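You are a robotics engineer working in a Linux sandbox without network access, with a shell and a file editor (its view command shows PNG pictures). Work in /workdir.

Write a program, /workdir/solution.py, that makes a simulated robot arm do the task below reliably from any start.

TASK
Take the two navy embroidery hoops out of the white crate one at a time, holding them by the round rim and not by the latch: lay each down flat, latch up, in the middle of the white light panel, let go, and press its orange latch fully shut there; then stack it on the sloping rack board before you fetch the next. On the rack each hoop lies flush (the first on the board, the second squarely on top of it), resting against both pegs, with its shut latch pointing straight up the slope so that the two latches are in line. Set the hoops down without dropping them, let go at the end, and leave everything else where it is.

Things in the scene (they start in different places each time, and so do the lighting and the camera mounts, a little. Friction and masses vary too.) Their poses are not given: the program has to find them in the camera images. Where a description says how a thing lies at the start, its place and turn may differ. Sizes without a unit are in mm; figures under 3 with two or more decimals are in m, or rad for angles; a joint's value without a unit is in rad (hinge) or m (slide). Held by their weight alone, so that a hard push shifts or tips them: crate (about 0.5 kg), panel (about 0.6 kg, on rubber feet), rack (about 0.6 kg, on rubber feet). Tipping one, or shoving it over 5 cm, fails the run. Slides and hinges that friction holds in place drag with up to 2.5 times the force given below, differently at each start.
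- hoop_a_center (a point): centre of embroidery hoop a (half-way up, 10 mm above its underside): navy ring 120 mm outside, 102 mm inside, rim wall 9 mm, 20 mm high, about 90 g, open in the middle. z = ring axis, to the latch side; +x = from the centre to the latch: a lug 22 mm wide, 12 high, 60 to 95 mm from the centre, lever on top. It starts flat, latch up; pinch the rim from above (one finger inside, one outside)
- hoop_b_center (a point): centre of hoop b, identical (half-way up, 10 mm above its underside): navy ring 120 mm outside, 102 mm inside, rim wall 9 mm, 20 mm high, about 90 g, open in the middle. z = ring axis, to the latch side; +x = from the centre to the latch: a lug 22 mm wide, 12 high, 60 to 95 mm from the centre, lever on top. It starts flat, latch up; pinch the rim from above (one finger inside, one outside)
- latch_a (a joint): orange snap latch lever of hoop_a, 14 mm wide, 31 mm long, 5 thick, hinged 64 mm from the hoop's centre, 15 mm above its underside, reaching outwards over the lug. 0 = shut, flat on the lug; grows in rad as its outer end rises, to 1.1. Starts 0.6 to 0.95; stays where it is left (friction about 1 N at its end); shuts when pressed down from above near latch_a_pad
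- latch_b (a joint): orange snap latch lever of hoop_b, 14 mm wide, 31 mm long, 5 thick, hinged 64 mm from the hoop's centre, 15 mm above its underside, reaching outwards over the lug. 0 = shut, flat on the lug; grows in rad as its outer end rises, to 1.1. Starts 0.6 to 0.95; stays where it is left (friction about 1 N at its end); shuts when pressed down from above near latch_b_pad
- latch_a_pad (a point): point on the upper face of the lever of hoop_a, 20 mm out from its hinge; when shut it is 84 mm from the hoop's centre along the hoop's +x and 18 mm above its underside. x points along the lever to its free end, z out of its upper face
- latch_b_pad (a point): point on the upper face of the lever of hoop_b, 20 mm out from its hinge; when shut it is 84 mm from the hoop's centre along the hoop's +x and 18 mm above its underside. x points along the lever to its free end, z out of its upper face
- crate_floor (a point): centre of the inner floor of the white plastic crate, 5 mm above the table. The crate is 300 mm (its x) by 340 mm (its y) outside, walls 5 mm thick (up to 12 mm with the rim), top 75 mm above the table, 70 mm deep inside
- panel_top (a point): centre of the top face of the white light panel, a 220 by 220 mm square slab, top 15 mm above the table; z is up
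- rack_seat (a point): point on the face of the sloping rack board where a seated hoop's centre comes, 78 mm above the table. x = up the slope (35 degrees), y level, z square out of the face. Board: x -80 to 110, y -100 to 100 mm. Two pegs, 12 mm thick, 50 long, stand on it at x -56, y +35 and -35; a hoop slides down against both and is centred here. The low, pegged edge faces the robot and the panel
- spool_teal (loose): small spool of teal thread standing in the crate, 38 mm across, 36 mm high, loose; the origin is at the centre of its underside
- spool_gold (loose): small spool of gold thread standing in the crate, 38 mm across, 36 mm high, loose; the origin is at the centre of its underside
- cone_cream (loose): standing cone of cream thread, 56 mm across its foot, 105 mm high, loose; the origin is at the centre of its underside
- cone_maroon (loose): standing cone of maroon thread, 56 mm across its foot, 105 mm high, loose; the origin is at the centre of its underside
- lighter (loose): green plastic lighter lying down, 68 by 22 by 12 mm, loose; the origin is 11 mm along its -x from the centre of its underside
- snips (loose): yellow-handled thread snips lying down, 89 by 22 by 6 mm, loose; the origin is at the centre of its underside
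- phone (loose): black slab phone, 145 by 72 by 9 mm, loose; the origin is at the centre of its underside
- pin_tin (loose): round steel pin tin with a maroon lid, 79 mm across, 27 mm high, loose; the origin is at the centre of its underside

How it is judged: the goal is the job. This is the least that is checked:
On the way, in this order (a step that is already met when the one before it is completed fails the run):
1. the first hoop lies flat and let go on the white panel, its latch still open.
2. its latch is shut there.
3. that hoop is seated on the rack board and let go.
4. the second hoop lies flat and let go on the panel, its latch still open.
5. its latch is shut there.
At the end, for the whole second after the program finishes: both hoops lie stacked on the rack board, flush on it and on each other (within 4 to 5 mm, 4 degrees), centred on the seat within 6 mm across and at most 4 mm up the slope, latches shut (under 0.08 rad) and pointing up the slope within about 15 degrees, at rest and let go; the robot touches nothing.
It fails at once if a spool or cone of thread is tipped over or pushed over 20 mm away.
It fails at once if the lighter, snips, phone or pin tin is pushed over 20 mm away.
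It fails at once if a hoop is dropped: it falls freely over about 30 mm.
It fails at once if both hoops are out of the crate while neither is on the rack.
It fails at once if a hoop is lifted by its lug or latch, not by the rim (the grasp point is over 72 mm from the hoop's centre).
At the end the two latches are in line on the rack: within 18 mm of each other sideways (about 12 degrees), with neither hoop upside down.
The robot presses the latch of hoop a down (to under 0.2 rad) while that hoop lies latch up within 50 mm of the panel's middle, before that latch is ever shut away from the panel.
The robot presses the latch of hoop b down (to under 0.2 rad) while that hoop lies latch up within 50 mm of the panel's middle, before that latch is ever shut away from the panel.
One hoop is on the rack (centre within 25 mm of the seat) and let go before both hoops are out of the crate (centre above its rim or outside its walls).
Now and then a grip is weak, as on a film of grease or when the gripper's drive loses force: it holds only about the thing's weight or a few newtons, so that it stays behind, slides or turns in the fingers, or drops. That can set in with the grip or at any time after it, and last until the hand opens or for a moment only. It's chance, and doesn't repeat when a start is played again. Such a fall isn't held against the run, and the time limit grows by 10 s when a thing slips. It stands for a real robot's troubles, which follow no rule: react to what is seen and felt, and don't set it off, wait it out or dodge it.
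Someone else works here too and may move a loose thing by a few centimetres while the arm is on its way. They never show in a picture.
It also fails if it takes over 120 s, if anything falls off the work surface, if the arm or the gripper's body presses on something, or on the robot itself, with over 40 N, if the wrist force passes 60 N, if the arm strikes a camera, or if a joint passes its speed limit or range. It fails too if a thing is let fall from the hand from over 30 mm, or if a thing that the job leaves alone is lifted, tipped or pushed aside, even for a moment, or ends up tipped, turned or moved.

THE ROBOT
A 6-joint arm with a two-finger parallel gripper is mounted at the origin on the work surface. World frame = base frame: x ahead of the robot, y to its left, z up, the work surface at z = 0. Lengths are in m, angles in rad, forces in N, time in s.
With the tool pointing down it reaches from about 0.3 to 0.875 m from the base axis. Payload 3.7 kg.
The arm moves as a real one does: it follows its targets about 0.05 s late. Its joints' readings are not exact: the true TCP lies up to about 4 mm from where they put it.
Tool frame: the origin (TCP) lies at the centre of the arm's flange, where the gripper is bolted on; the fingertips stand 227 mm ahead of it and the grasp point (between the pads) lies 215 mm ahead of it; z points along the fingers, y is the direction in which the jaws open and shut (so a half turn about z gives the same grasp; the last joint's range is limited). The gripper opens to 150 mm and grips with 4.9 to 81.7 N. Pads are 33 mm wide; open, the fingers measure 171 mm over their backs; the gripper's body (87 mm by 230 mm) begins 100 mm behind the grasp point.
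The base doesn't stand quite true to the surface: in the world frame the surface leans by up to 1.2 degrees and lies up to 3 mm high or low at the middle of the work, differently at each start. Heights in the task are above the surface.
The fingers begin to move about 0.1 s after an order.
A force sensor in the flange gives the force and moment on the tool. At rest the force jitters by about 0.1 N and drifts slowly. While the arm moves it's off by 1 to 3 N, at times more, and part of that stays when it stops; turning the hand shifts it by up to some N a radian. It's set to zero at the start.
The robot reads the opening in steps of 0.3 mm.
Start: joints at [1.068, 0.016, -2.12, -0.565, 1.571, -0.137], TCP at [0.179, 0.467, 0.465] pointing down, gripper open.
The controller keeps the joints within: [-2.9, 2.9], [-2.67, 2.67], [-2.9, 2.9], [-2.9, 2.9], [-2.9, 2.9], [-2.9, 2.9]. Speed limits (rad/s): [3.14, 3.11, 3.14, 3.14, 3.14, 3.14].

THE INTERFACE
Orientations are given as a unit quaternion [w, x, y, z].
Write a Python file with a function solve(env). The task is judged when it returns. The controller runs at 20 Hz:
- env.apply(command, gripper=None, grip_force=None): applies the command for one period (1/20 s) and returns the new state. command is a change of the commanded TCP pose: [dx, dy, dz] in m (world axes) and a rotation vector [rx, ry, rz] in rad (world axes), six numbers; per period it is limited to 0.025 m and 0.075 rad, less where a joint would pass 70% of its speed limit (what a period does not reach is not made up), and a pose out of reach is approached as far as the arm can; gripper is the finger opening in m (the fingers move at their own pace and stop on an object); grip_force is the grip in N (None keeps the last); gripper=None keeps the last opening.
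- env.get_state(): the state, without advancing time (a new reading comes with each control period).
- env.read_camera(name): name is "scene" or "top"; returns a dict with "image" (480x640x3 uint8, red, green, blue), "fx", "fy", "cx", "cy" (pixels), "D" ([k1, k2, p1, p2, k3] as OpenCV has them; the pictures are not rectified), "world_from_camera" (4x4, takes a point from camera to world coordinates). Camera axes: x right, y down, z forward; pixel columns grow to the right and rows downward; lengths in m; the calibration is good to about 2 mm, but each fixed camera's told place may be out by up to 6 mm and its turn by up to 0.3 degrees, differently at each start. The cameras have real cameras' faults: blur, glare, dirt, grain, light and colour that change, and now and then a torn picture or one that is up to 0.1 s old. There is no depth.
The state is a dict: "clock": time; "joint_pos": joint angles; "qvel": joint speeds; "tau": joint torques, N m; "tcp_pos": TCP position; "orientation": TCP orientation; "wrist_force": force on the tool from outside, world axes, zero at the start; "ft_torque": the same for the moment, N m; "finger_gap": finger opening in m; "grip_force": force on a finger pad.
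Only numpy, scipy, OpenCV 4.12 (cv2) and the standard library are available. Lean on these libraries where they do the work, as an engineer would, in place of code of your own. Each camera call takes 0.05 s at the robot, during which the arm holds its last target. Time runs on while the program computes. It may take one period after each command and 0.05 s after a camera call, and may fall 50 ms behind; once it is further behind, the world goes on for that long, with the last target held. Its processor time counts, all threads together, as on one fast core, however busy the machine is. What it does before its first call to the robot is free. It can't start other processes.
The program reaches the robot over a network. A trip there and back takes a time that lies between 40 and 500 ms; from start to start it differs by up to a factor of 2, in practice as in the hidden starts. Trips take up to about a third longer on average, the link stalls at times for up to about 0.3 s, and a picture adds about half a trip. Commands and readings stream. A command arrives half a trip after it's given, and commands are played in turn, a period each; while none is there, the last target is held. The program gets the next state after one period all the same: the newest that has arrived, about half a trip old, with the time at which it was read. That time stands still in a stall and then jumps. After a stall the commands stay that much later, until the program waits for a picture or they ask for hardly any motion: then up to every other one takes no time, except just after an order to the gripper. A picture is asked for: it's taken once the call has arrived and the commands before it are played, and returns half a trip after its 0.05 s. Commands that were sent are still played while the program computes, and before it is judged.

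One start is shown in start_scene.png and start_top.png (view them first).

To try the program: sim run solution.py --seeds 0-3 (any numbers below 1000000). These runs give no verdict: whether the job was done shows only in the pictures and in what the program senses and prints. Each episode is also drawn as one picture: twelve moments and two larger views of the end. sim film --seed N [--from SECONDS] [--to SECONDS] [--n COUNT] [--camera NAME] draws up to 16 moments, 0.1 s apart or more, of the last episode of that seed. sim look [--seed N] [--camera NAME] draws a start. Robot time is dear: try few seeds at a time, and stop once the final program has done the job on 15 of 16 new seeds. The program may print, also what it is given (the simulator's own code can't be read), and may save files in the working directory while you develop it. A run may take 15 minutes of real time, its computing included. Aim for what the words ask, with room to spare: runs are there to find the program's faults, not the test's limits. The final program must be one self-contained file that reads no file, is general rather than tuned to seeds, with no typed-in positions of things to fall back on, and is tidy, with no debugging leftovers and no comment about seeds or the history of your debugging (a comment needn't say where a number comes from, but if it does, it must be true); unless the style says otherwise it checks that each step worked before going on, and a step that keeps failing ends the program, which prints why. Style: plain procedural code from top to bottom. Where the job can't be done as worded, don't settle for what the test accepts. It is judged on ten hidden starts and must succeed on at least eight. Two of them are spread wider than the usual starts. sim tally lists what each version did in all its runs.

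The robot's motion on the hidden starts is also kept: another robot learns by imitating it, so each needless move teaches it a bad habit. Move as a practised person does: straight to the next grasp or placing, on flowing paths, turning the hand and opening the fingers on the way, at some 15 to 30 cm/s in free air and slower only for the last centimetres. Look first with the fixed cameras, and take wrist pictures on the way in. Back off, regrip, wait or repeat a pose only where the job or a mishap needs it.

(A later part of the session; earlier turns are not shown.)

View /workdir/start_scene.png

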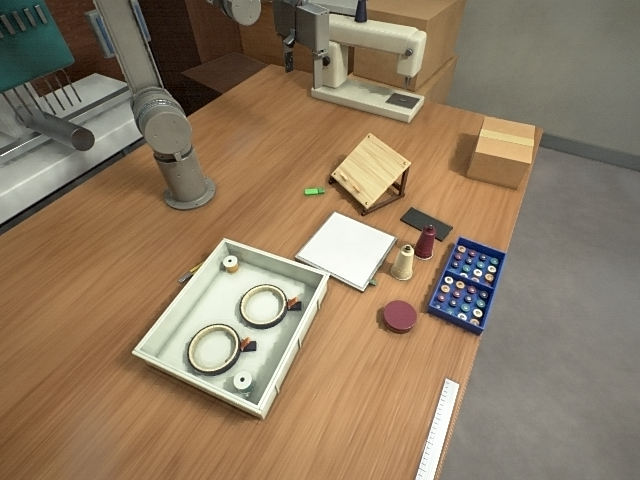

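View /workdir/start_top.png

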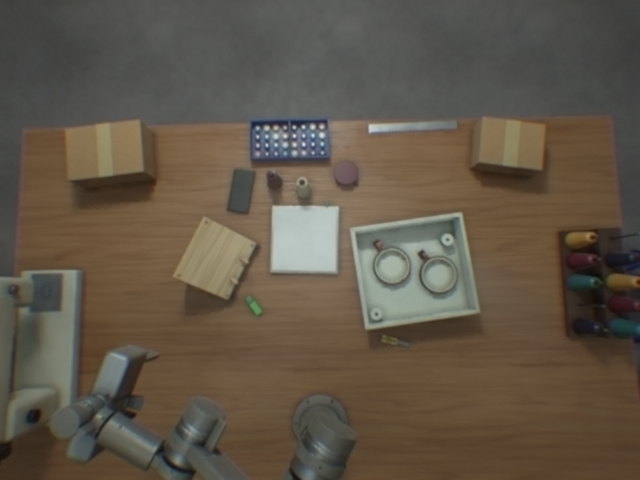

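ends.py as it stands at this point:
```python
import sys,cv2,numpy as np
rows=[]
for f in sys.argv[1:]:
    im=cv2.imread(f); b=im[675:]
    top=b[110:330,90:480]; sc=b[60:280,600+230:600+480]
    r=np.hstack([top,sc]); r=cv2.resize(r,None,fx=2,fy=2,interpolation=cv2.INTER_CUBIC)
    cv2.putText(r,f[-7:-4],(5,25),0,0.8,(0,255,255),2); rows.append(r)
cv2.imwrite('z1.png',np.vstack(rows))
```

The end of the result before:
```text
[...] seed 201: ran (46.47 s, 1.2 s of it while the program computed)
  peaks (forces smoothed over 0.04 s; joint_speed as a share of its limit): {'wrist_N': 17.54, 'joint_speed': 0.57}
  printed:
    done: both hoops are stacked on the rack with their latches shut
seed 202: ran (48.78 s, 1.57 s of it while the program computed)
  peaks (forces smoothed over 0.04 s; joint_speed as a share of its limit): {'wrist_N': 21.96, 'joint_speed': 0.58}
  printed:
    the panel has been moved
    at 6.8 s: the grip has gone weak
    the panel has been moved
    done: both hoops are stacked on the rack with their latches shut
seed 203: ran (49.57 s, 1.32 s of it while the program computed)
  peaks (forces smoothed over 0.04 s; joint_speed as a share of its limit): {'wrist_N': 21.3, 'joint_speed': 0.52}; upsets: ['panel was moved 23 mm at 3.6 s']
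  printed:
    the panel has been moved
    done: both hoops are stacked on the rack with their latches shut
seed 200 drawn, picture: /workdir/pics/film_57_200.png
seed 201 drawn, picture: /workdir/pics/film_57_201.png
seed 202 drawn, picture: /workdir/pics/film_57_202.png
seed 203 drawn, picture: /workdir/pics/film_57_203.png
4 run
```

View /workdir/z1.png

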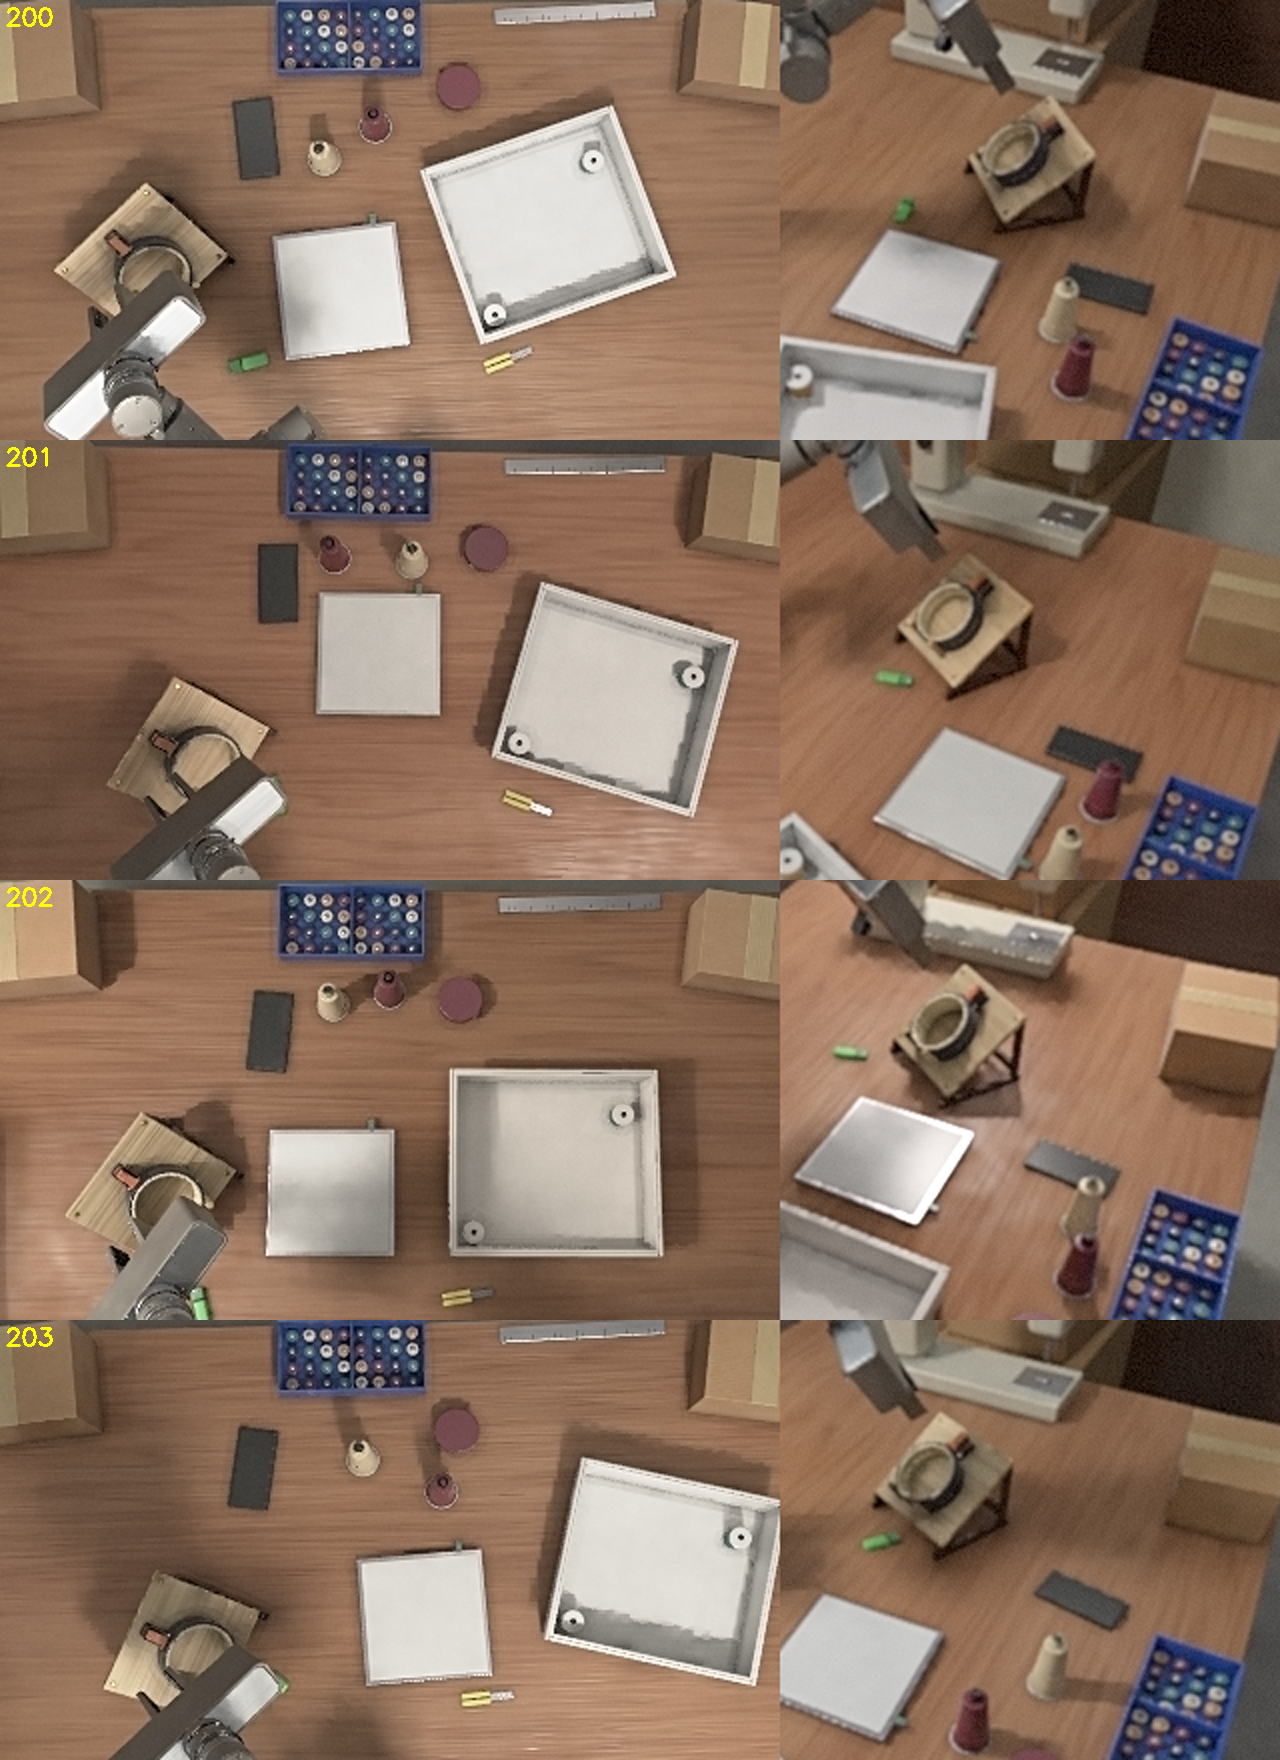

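```bash
cd /workdir && sim film --seed 202 --from 15.5 --to 39 --n 2 --camera scene; sim run solution.py --seeds 204-207 | tee data/final_204.txt; python3 ends.py pics/film_*_20[4-7].png; cp $(ls -t pics/part_*_202.png | head -1) z2.png
```

View /workdir/z2.png

View /workdir/z1.png

```text
picture: /workdir/pics/part_4_202.png
seed 204: ran (44.32 s, 1.18 s of it while the program computed)
  peaks (forces smoothed over 0.04 s; joint_speed as a share of its limit): {'wrist_N': 20.2, 'joint_speed': 0.48}
  printed:
    done: both hoops are stacked on the rack with their latches shut
seed 205: ran (42.06 s, 1.24 s of it while the program computed)
  peaks (forces smoothed over 0.04 s; joint_speed as a share of its limit): {'wrist_N': 20.08, 'joint_speed': 0.51}; upsets: ['panel was moved 21 mm at 3.0 s']
  printed:
    done: both hoops are stacked on the rack with their latches shut
seed 206: ran (61.54 s, 1.51 s of it while the program computed)
  peaks (forces smoothed over 0.04 s; joint_speed as a share of its limit): {'wrist_N': 20.3, 'joint_speed': 0.58}; upsets: ['panel was moved 22 mm at 9.7 s']
  printed:
    the panel has been moved
    at 14.4 s: the hoop is not in the middle of the panel
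    the grip is weak: gripping afresh
    done: both hoops are stacked on the rack with their latches shut
seed 207: ran (46.79 s, 1.27 s of it while the program computed)
  peaks (forces smoothed over 0.04 s; joint_speed as a share of its limit): {'wrist_N': 21.27, 'joint_speed': 0.32}; upsets: ['panel was moved 16 mm at 3.3 s']
  printed:
    the panel has been moved
    done: both hoops are stacked on the rack with their latches shut
seed 204 drawn, picture: /workdir/pics/film_61_204.png
seed 205 drawn, picture: /workdir/pics/film_61_205.png
seed 206 drawn, picture: /workdir/pics/film_61_206.png
seed 207 drawn, picture: /workdir/pics/film_61_207.png
4 run
```

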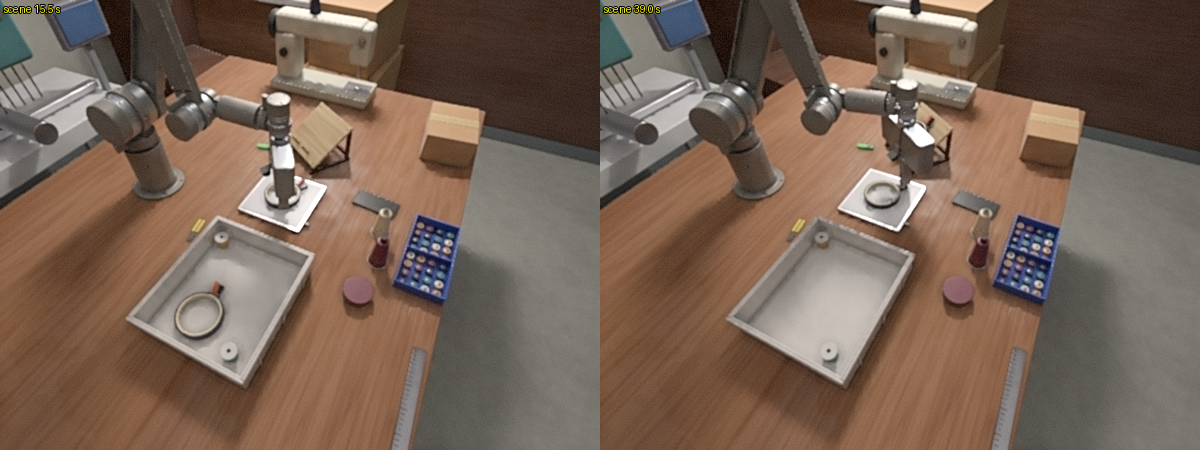

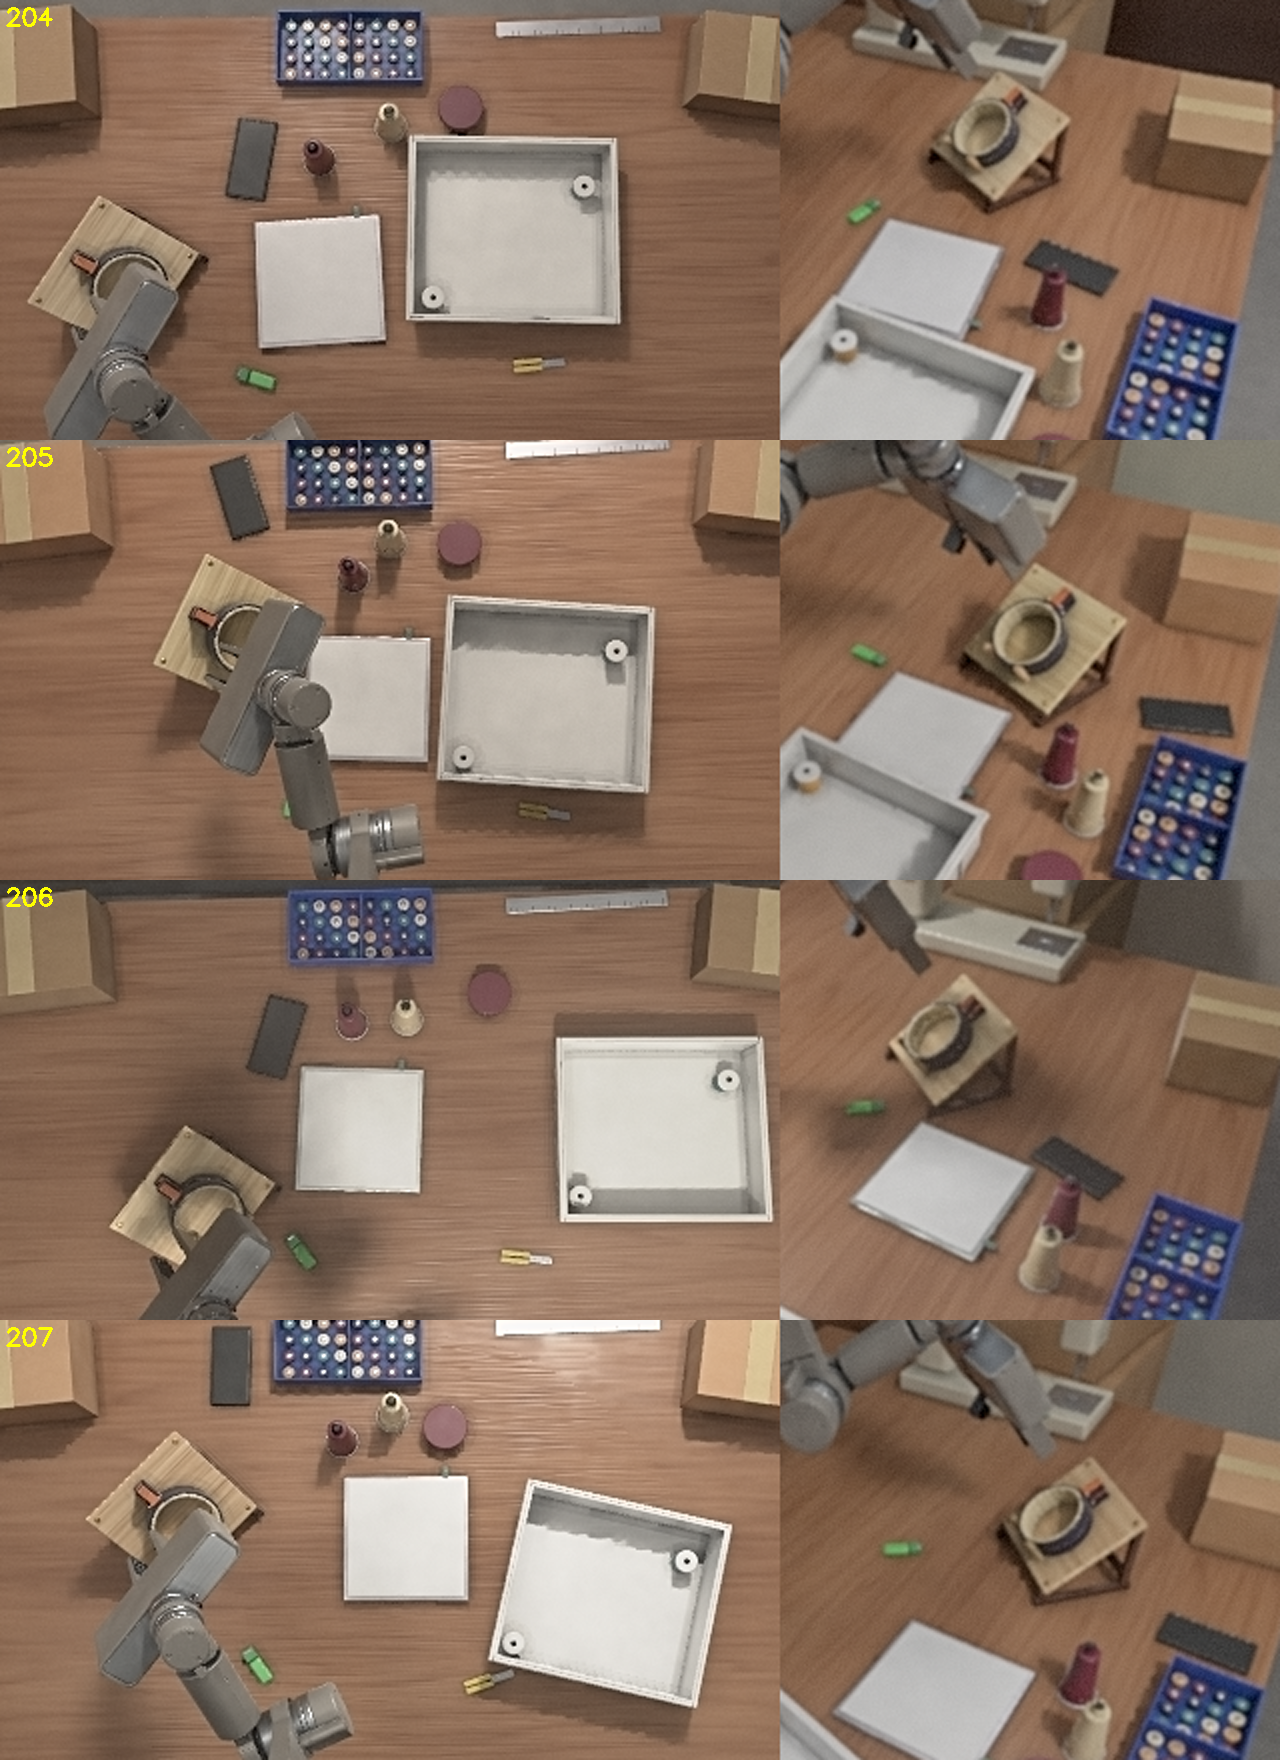

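```bash
cd /workdir && sim film --seed 205 --from 13 --to 32.5 --n 2 --camera scene; sim run solution.py --seeds 208-211 | tee data/final_208.txt; python3 ends.py pics/film_*_20[89].png pics/film_*_21[01].png; cp $(ls -t pics/part_*_205.png | head -1) z2.png
```

View /workdir/z2.png

View /workdir/z1.png

```text
picture: /workdir/pics/part_5_205.png
seed 208: ran (46.48 s, 1.24 s of it while the program computed)
  peaks (forces smoothed over 0.04 s; joint_speed as a share of its limit): {'wrist_N': 17.62, 'joint_speed': 0.56}
  printed:
    done: both hoops are stacked on the rack with their latches shut
seed 209: ran (47.11 s, 1.27 s of it while the program computed)
  peaks (forces smoothed over 0.04 s; joint_speed as a share of its limit): {'wrist_N': 20.3, 'joint_speed': 0.57}
  printed:
    done: both hoops are stacked on the rack with their latches shut
seed 210: ran (45.75 s, 1.22 s of it while the program computed)
  peaks (forces smoothed over 0.04 s; joint_speed as a share of its limit): {'wrist_N': 21.22, 'joint_speed': 0.56}; upsets: ['panel was moved 23 mm at 3.0 s']
  printed:
    the panel has been moved
    done: both hoops are stacked on the rack with their latches shut
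seed 211: ran (52.98 s, 1.37 s of it while the program computed)
  peaks (forces smoothed over 0.04 s; joint_speed as a share of its limit): {'wrist_N': 19.5, 'joint_speed': 0.53}; upsets: ['panel was moved 22 mm at 3.5 s']
  printed:
    the panel has been moved
    at 20.1 s: the grip has gone weak
    done: both hoops are stacked on the rack with their latches shut
seed 208 drawn, picture: /workdir/pics/film_65_208.png
seed 209 drawn, picture: /workdir/pics/film_65_209.png
seed 210 drawn, picture: /workdir/pics/film_65_210.png
seed 211 drawn, picture: /workdir/pics/film_65_211.png
4 run
```

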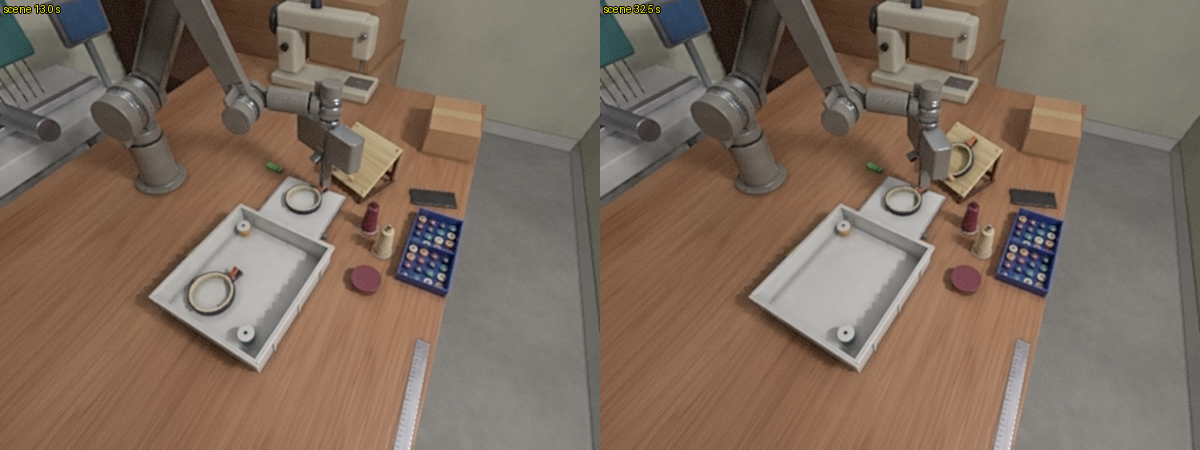

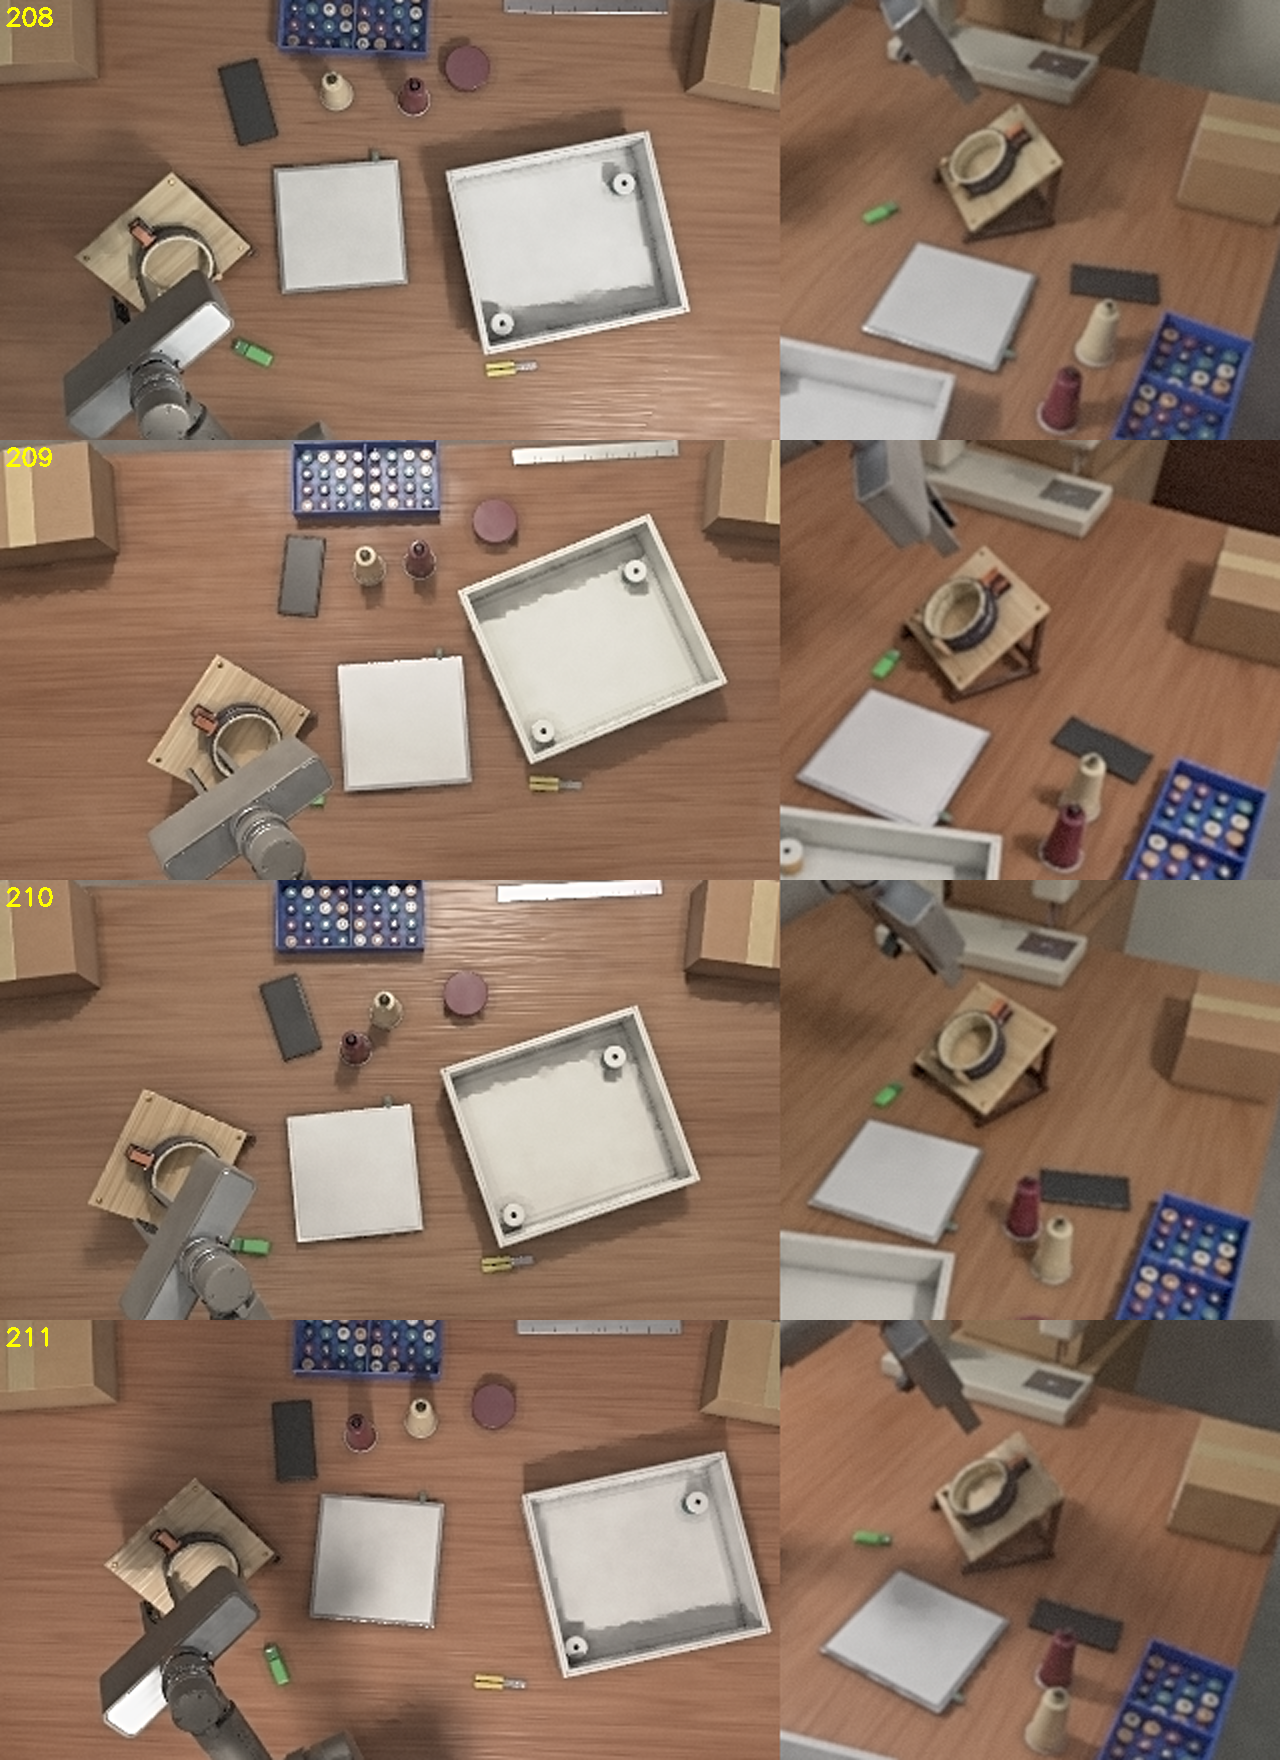

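```bash
cd /workdir && sim run solution.py --seeds 212-215 | tee data/final_212.txt; python3 ends.py pics/film_*_21[2-5].png
```

View /workdir/z1.png

```text
seed 212: ran (50.7 s, 1.32 s of it while the program computed)
  peaks (forces smoothed over 0.04 s; joint_speed as a share of its limit): {'wrist_N': 19.76, 'joint_speed': 0.46}
  printed:
    the panel has been moved
    the panel has been moved
    done: both hoops are stacked on the rack with their latches shut
seed 213: ran (49.09 s, 1.37 s of it while the program computed)
  peaks (forces smoothed over 0.04 s; joint_speed as a share of its limit): {'wrist_N': 22.86, 'joint_speed': 0.51}
  printed:
    at 38.1 s: the hoop slipped in the fingers
    done: both hoops are stacked on the rack with their latches shut
seed 214: ran (43.25 s, 1.23 s of it while the program computed)
  peaks (forces smoothed over 0.04 s; joint_speed as a share of its limit): {'wrist_N': 18.22, 'joint_speed': 0.3}; upsets: ['panel was moved 24 mm at 2.9 s']
  printed:
    the panel has been moved
    done: both hoops are stacked on the rack with their latches shut
seed 215: ran (50.51 s, 2.28 s of it while the program computed)
  peaks (forces smoothed over 0.04 s; joint_speed as a share of its limit): {'wrist_N': 19.03, 'joint_speed': 0.58}; upsets: ['panel was moved 25 mm at 5.5 s']
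  printed:
    the panel has been moved
    the rack has been moved
    the grip is weak: gripping afresh
    done: both hoops are stacked on the rack with their latches shut
seed 212 drawn, picture: /workdir/pics/film_69_212.png
seed 213 drawn, picture: /workdir/pics/film_69_213.png
seed 214 drawn, picture: /workdir/pics/film_69_214.png
seed 215 drawn, picture: /workdir/pics/film_69_215.png
4 run
```

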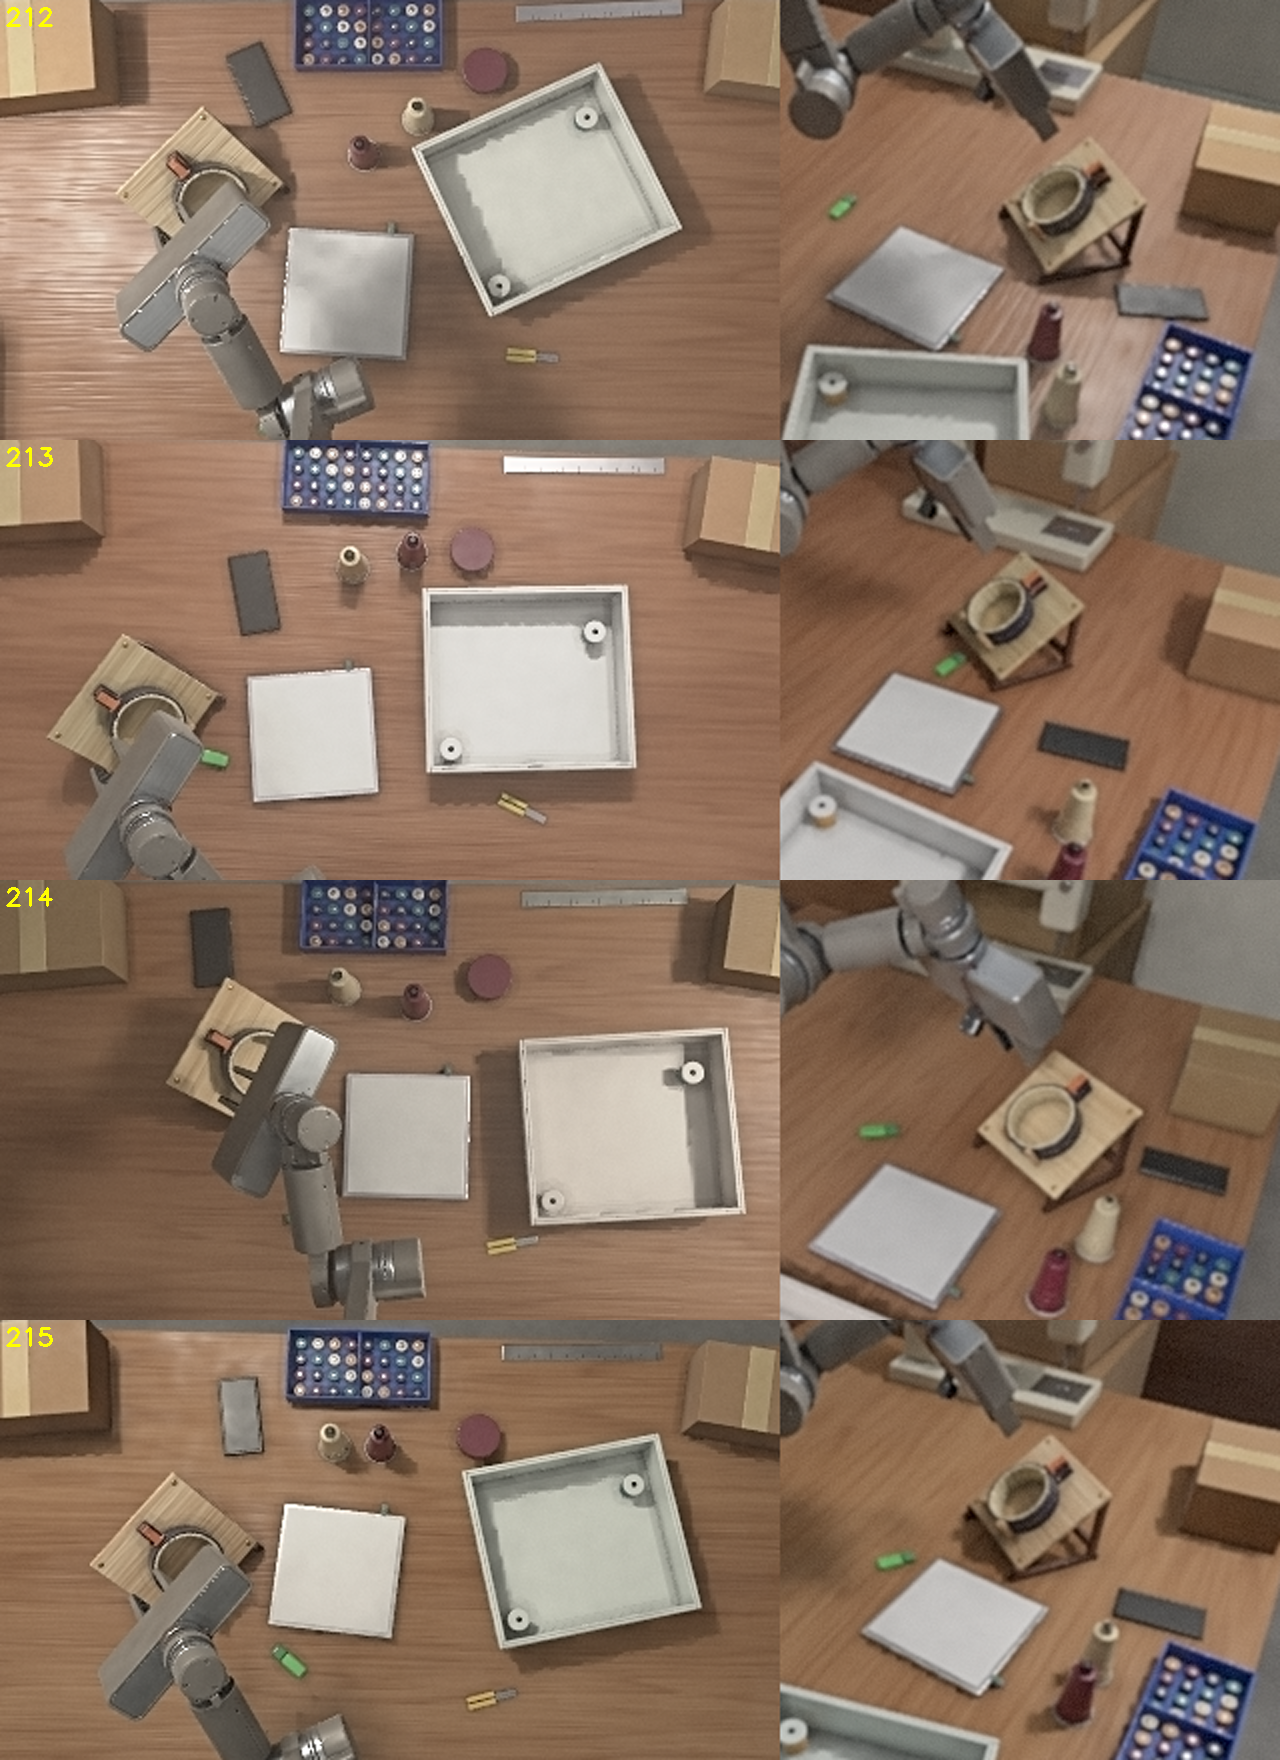

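```bash
cd /workdir && sim film --seed 213 --from 37.2 --to 40.7 --n 8 --camera scene; python3 - <<'E'
import cv2,glob,numpy as np
T=[]
for s in range(200,216):
    im=cv2.imread(sorted(glob.glob(f'pics/film_*_{s}.png'))[-1]); a=im[:225,:300]; b=im[450:675,900:]
    ga,gb=(cv2.cvtColor(x,cv2.COLOR_BGR2GRAY) for x in (a,b))
    t=cv2.resize(cv2.merge([gb,gb,ga])[45:225,40:250],None,fx=2,fy=2,interpolation=cv2.INTER_CUBIC); cv2.putText(t,str(s),(5,22),0,.7,(0,255,255),2); T.append(t)
cv2.imwrite('z1.png',np.vstack([np.hstack(T[i:i+4]) for i in range(0,16,4)]))
E
cp $(ls -t pics/part_*_213.png | head -1) z2.png; sim tally
```

View /workdir/z1.png

View /workdir/z2.png

```text
picture: /workdir/pics/part_6_213.png
versions 1-3: 22 runs
version 4, dev.py: 1 runs, on seeds 2; peak wrist force 25 N, highest fall 0 mm, largest shift of a thing to be left alone 0 mm
version 5, dev.py: 3 runs, on seeds 0,4,11; peak wrist force 21 N, highest fall 0 mm, largest shift of a thing to be left alone 0 mm
version 6, dev.py: 3 runs, on seeds 0,5,13; peak wrist force 22 N, highest fall 0 mm, largest shift of a thing to be left alone 0 mm
version 7, dev.py: 5 runs, on seeds 1,3,6-8; peak wrist force 22 N, highest fall 0 mm, largest shift of a thing to be left alone 0 mm
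version 8, dev.py: 1 runs, on seeds 9; peak wrist force 4 N, highest fall 76 mm, largest shift of a thing to be left alone 0 mm
version 9, dev.py: 1 runs, on seeds 10; peak wrist force 20 N, highest fall 42 mm, largest shift of a thing to be left alone 0 mm
version 10, dev.py: 3 runs, on seeds 12,14-15; peak wrist force 24 N, highest fall 0 mm, largest shift of a thing to be left alone 0 mm
version 11, solution.py: 4 runs, on seeds 100-103; peak wrist force 21 N, highest fall 0 mm, largest shift of a thing to be left alone 0 mm
version 12, dev.py: 1 runs, on seeds 103; peak wrist force 18 N, highest fall 0 mm, largest shift of a thing to be left alone 0 mm
version 13, solution.py: 8 runs, on seeds 104-111; peak wrist force 24 N, highest fall 4 mm, largest shift of a thing to be left alone 0 mm
version 14, dev.py: 1 runs, on seeds 110; peak wrist force 20 N, highest fall 0 mm, largest shift of a thing to be left alone 0 mm
version 15, solution.py as it stands: 16 runs, on seeds 200-215; peak wrist force 23 N, highest fall 5 mm, largest shift of a thing to be left alone 0 mm
```

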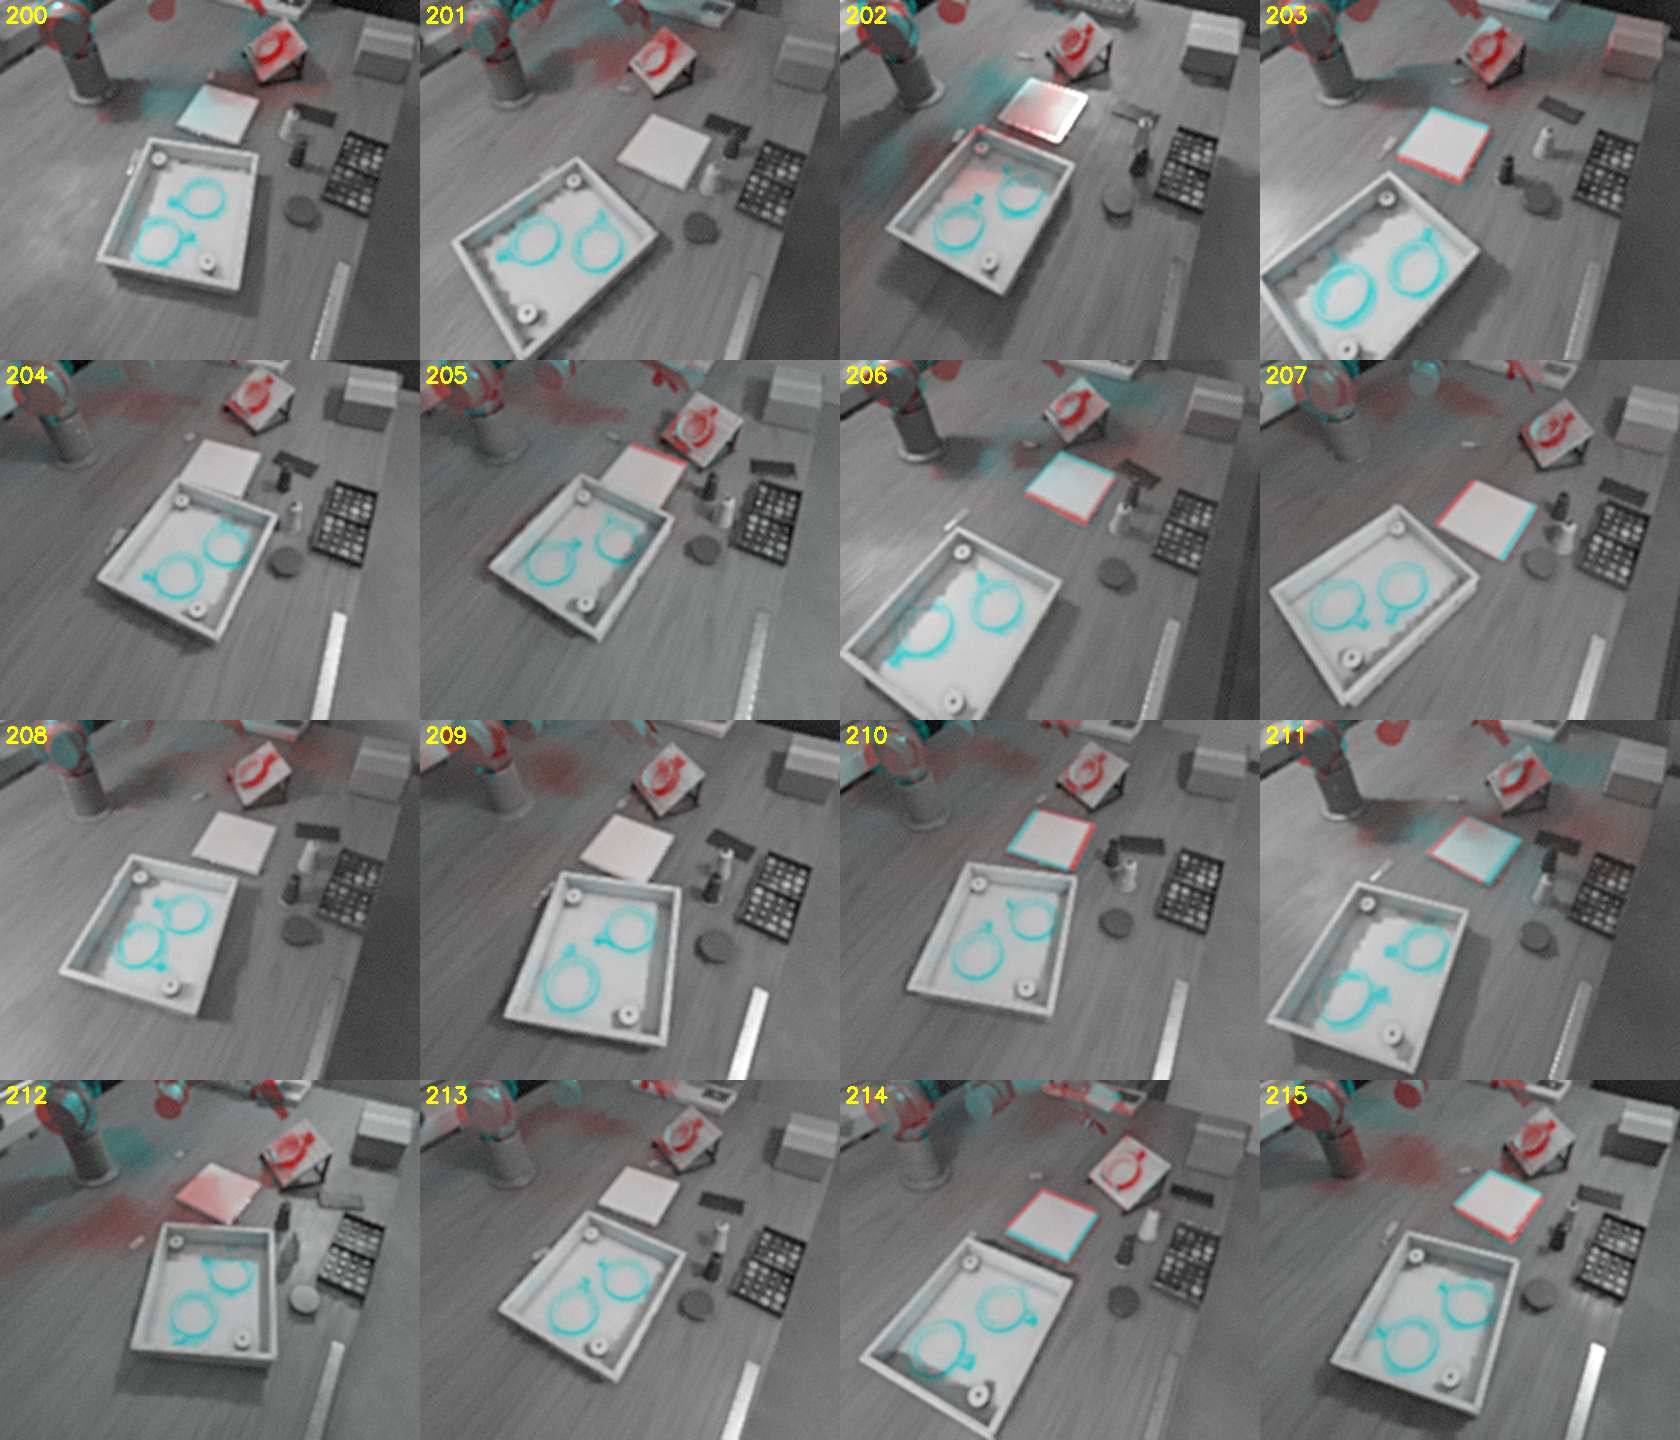

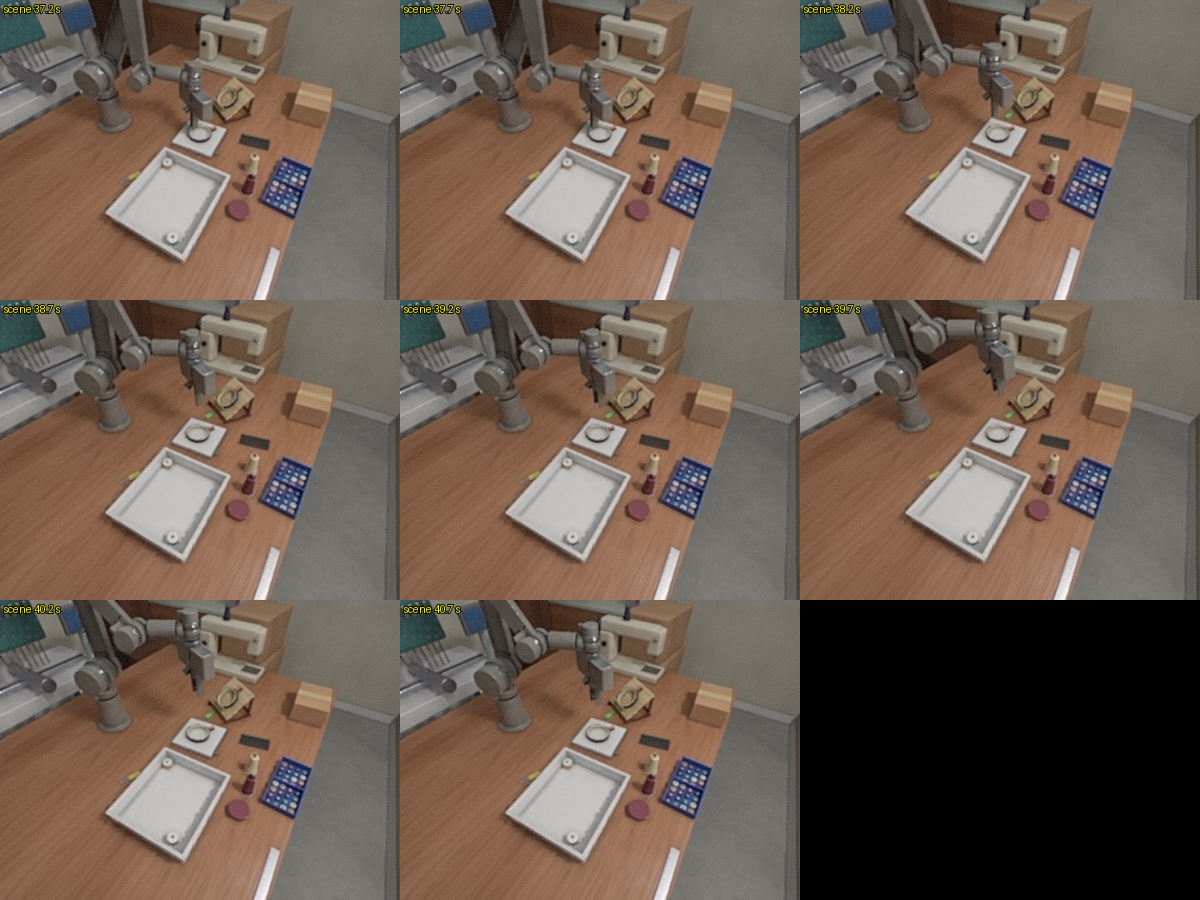

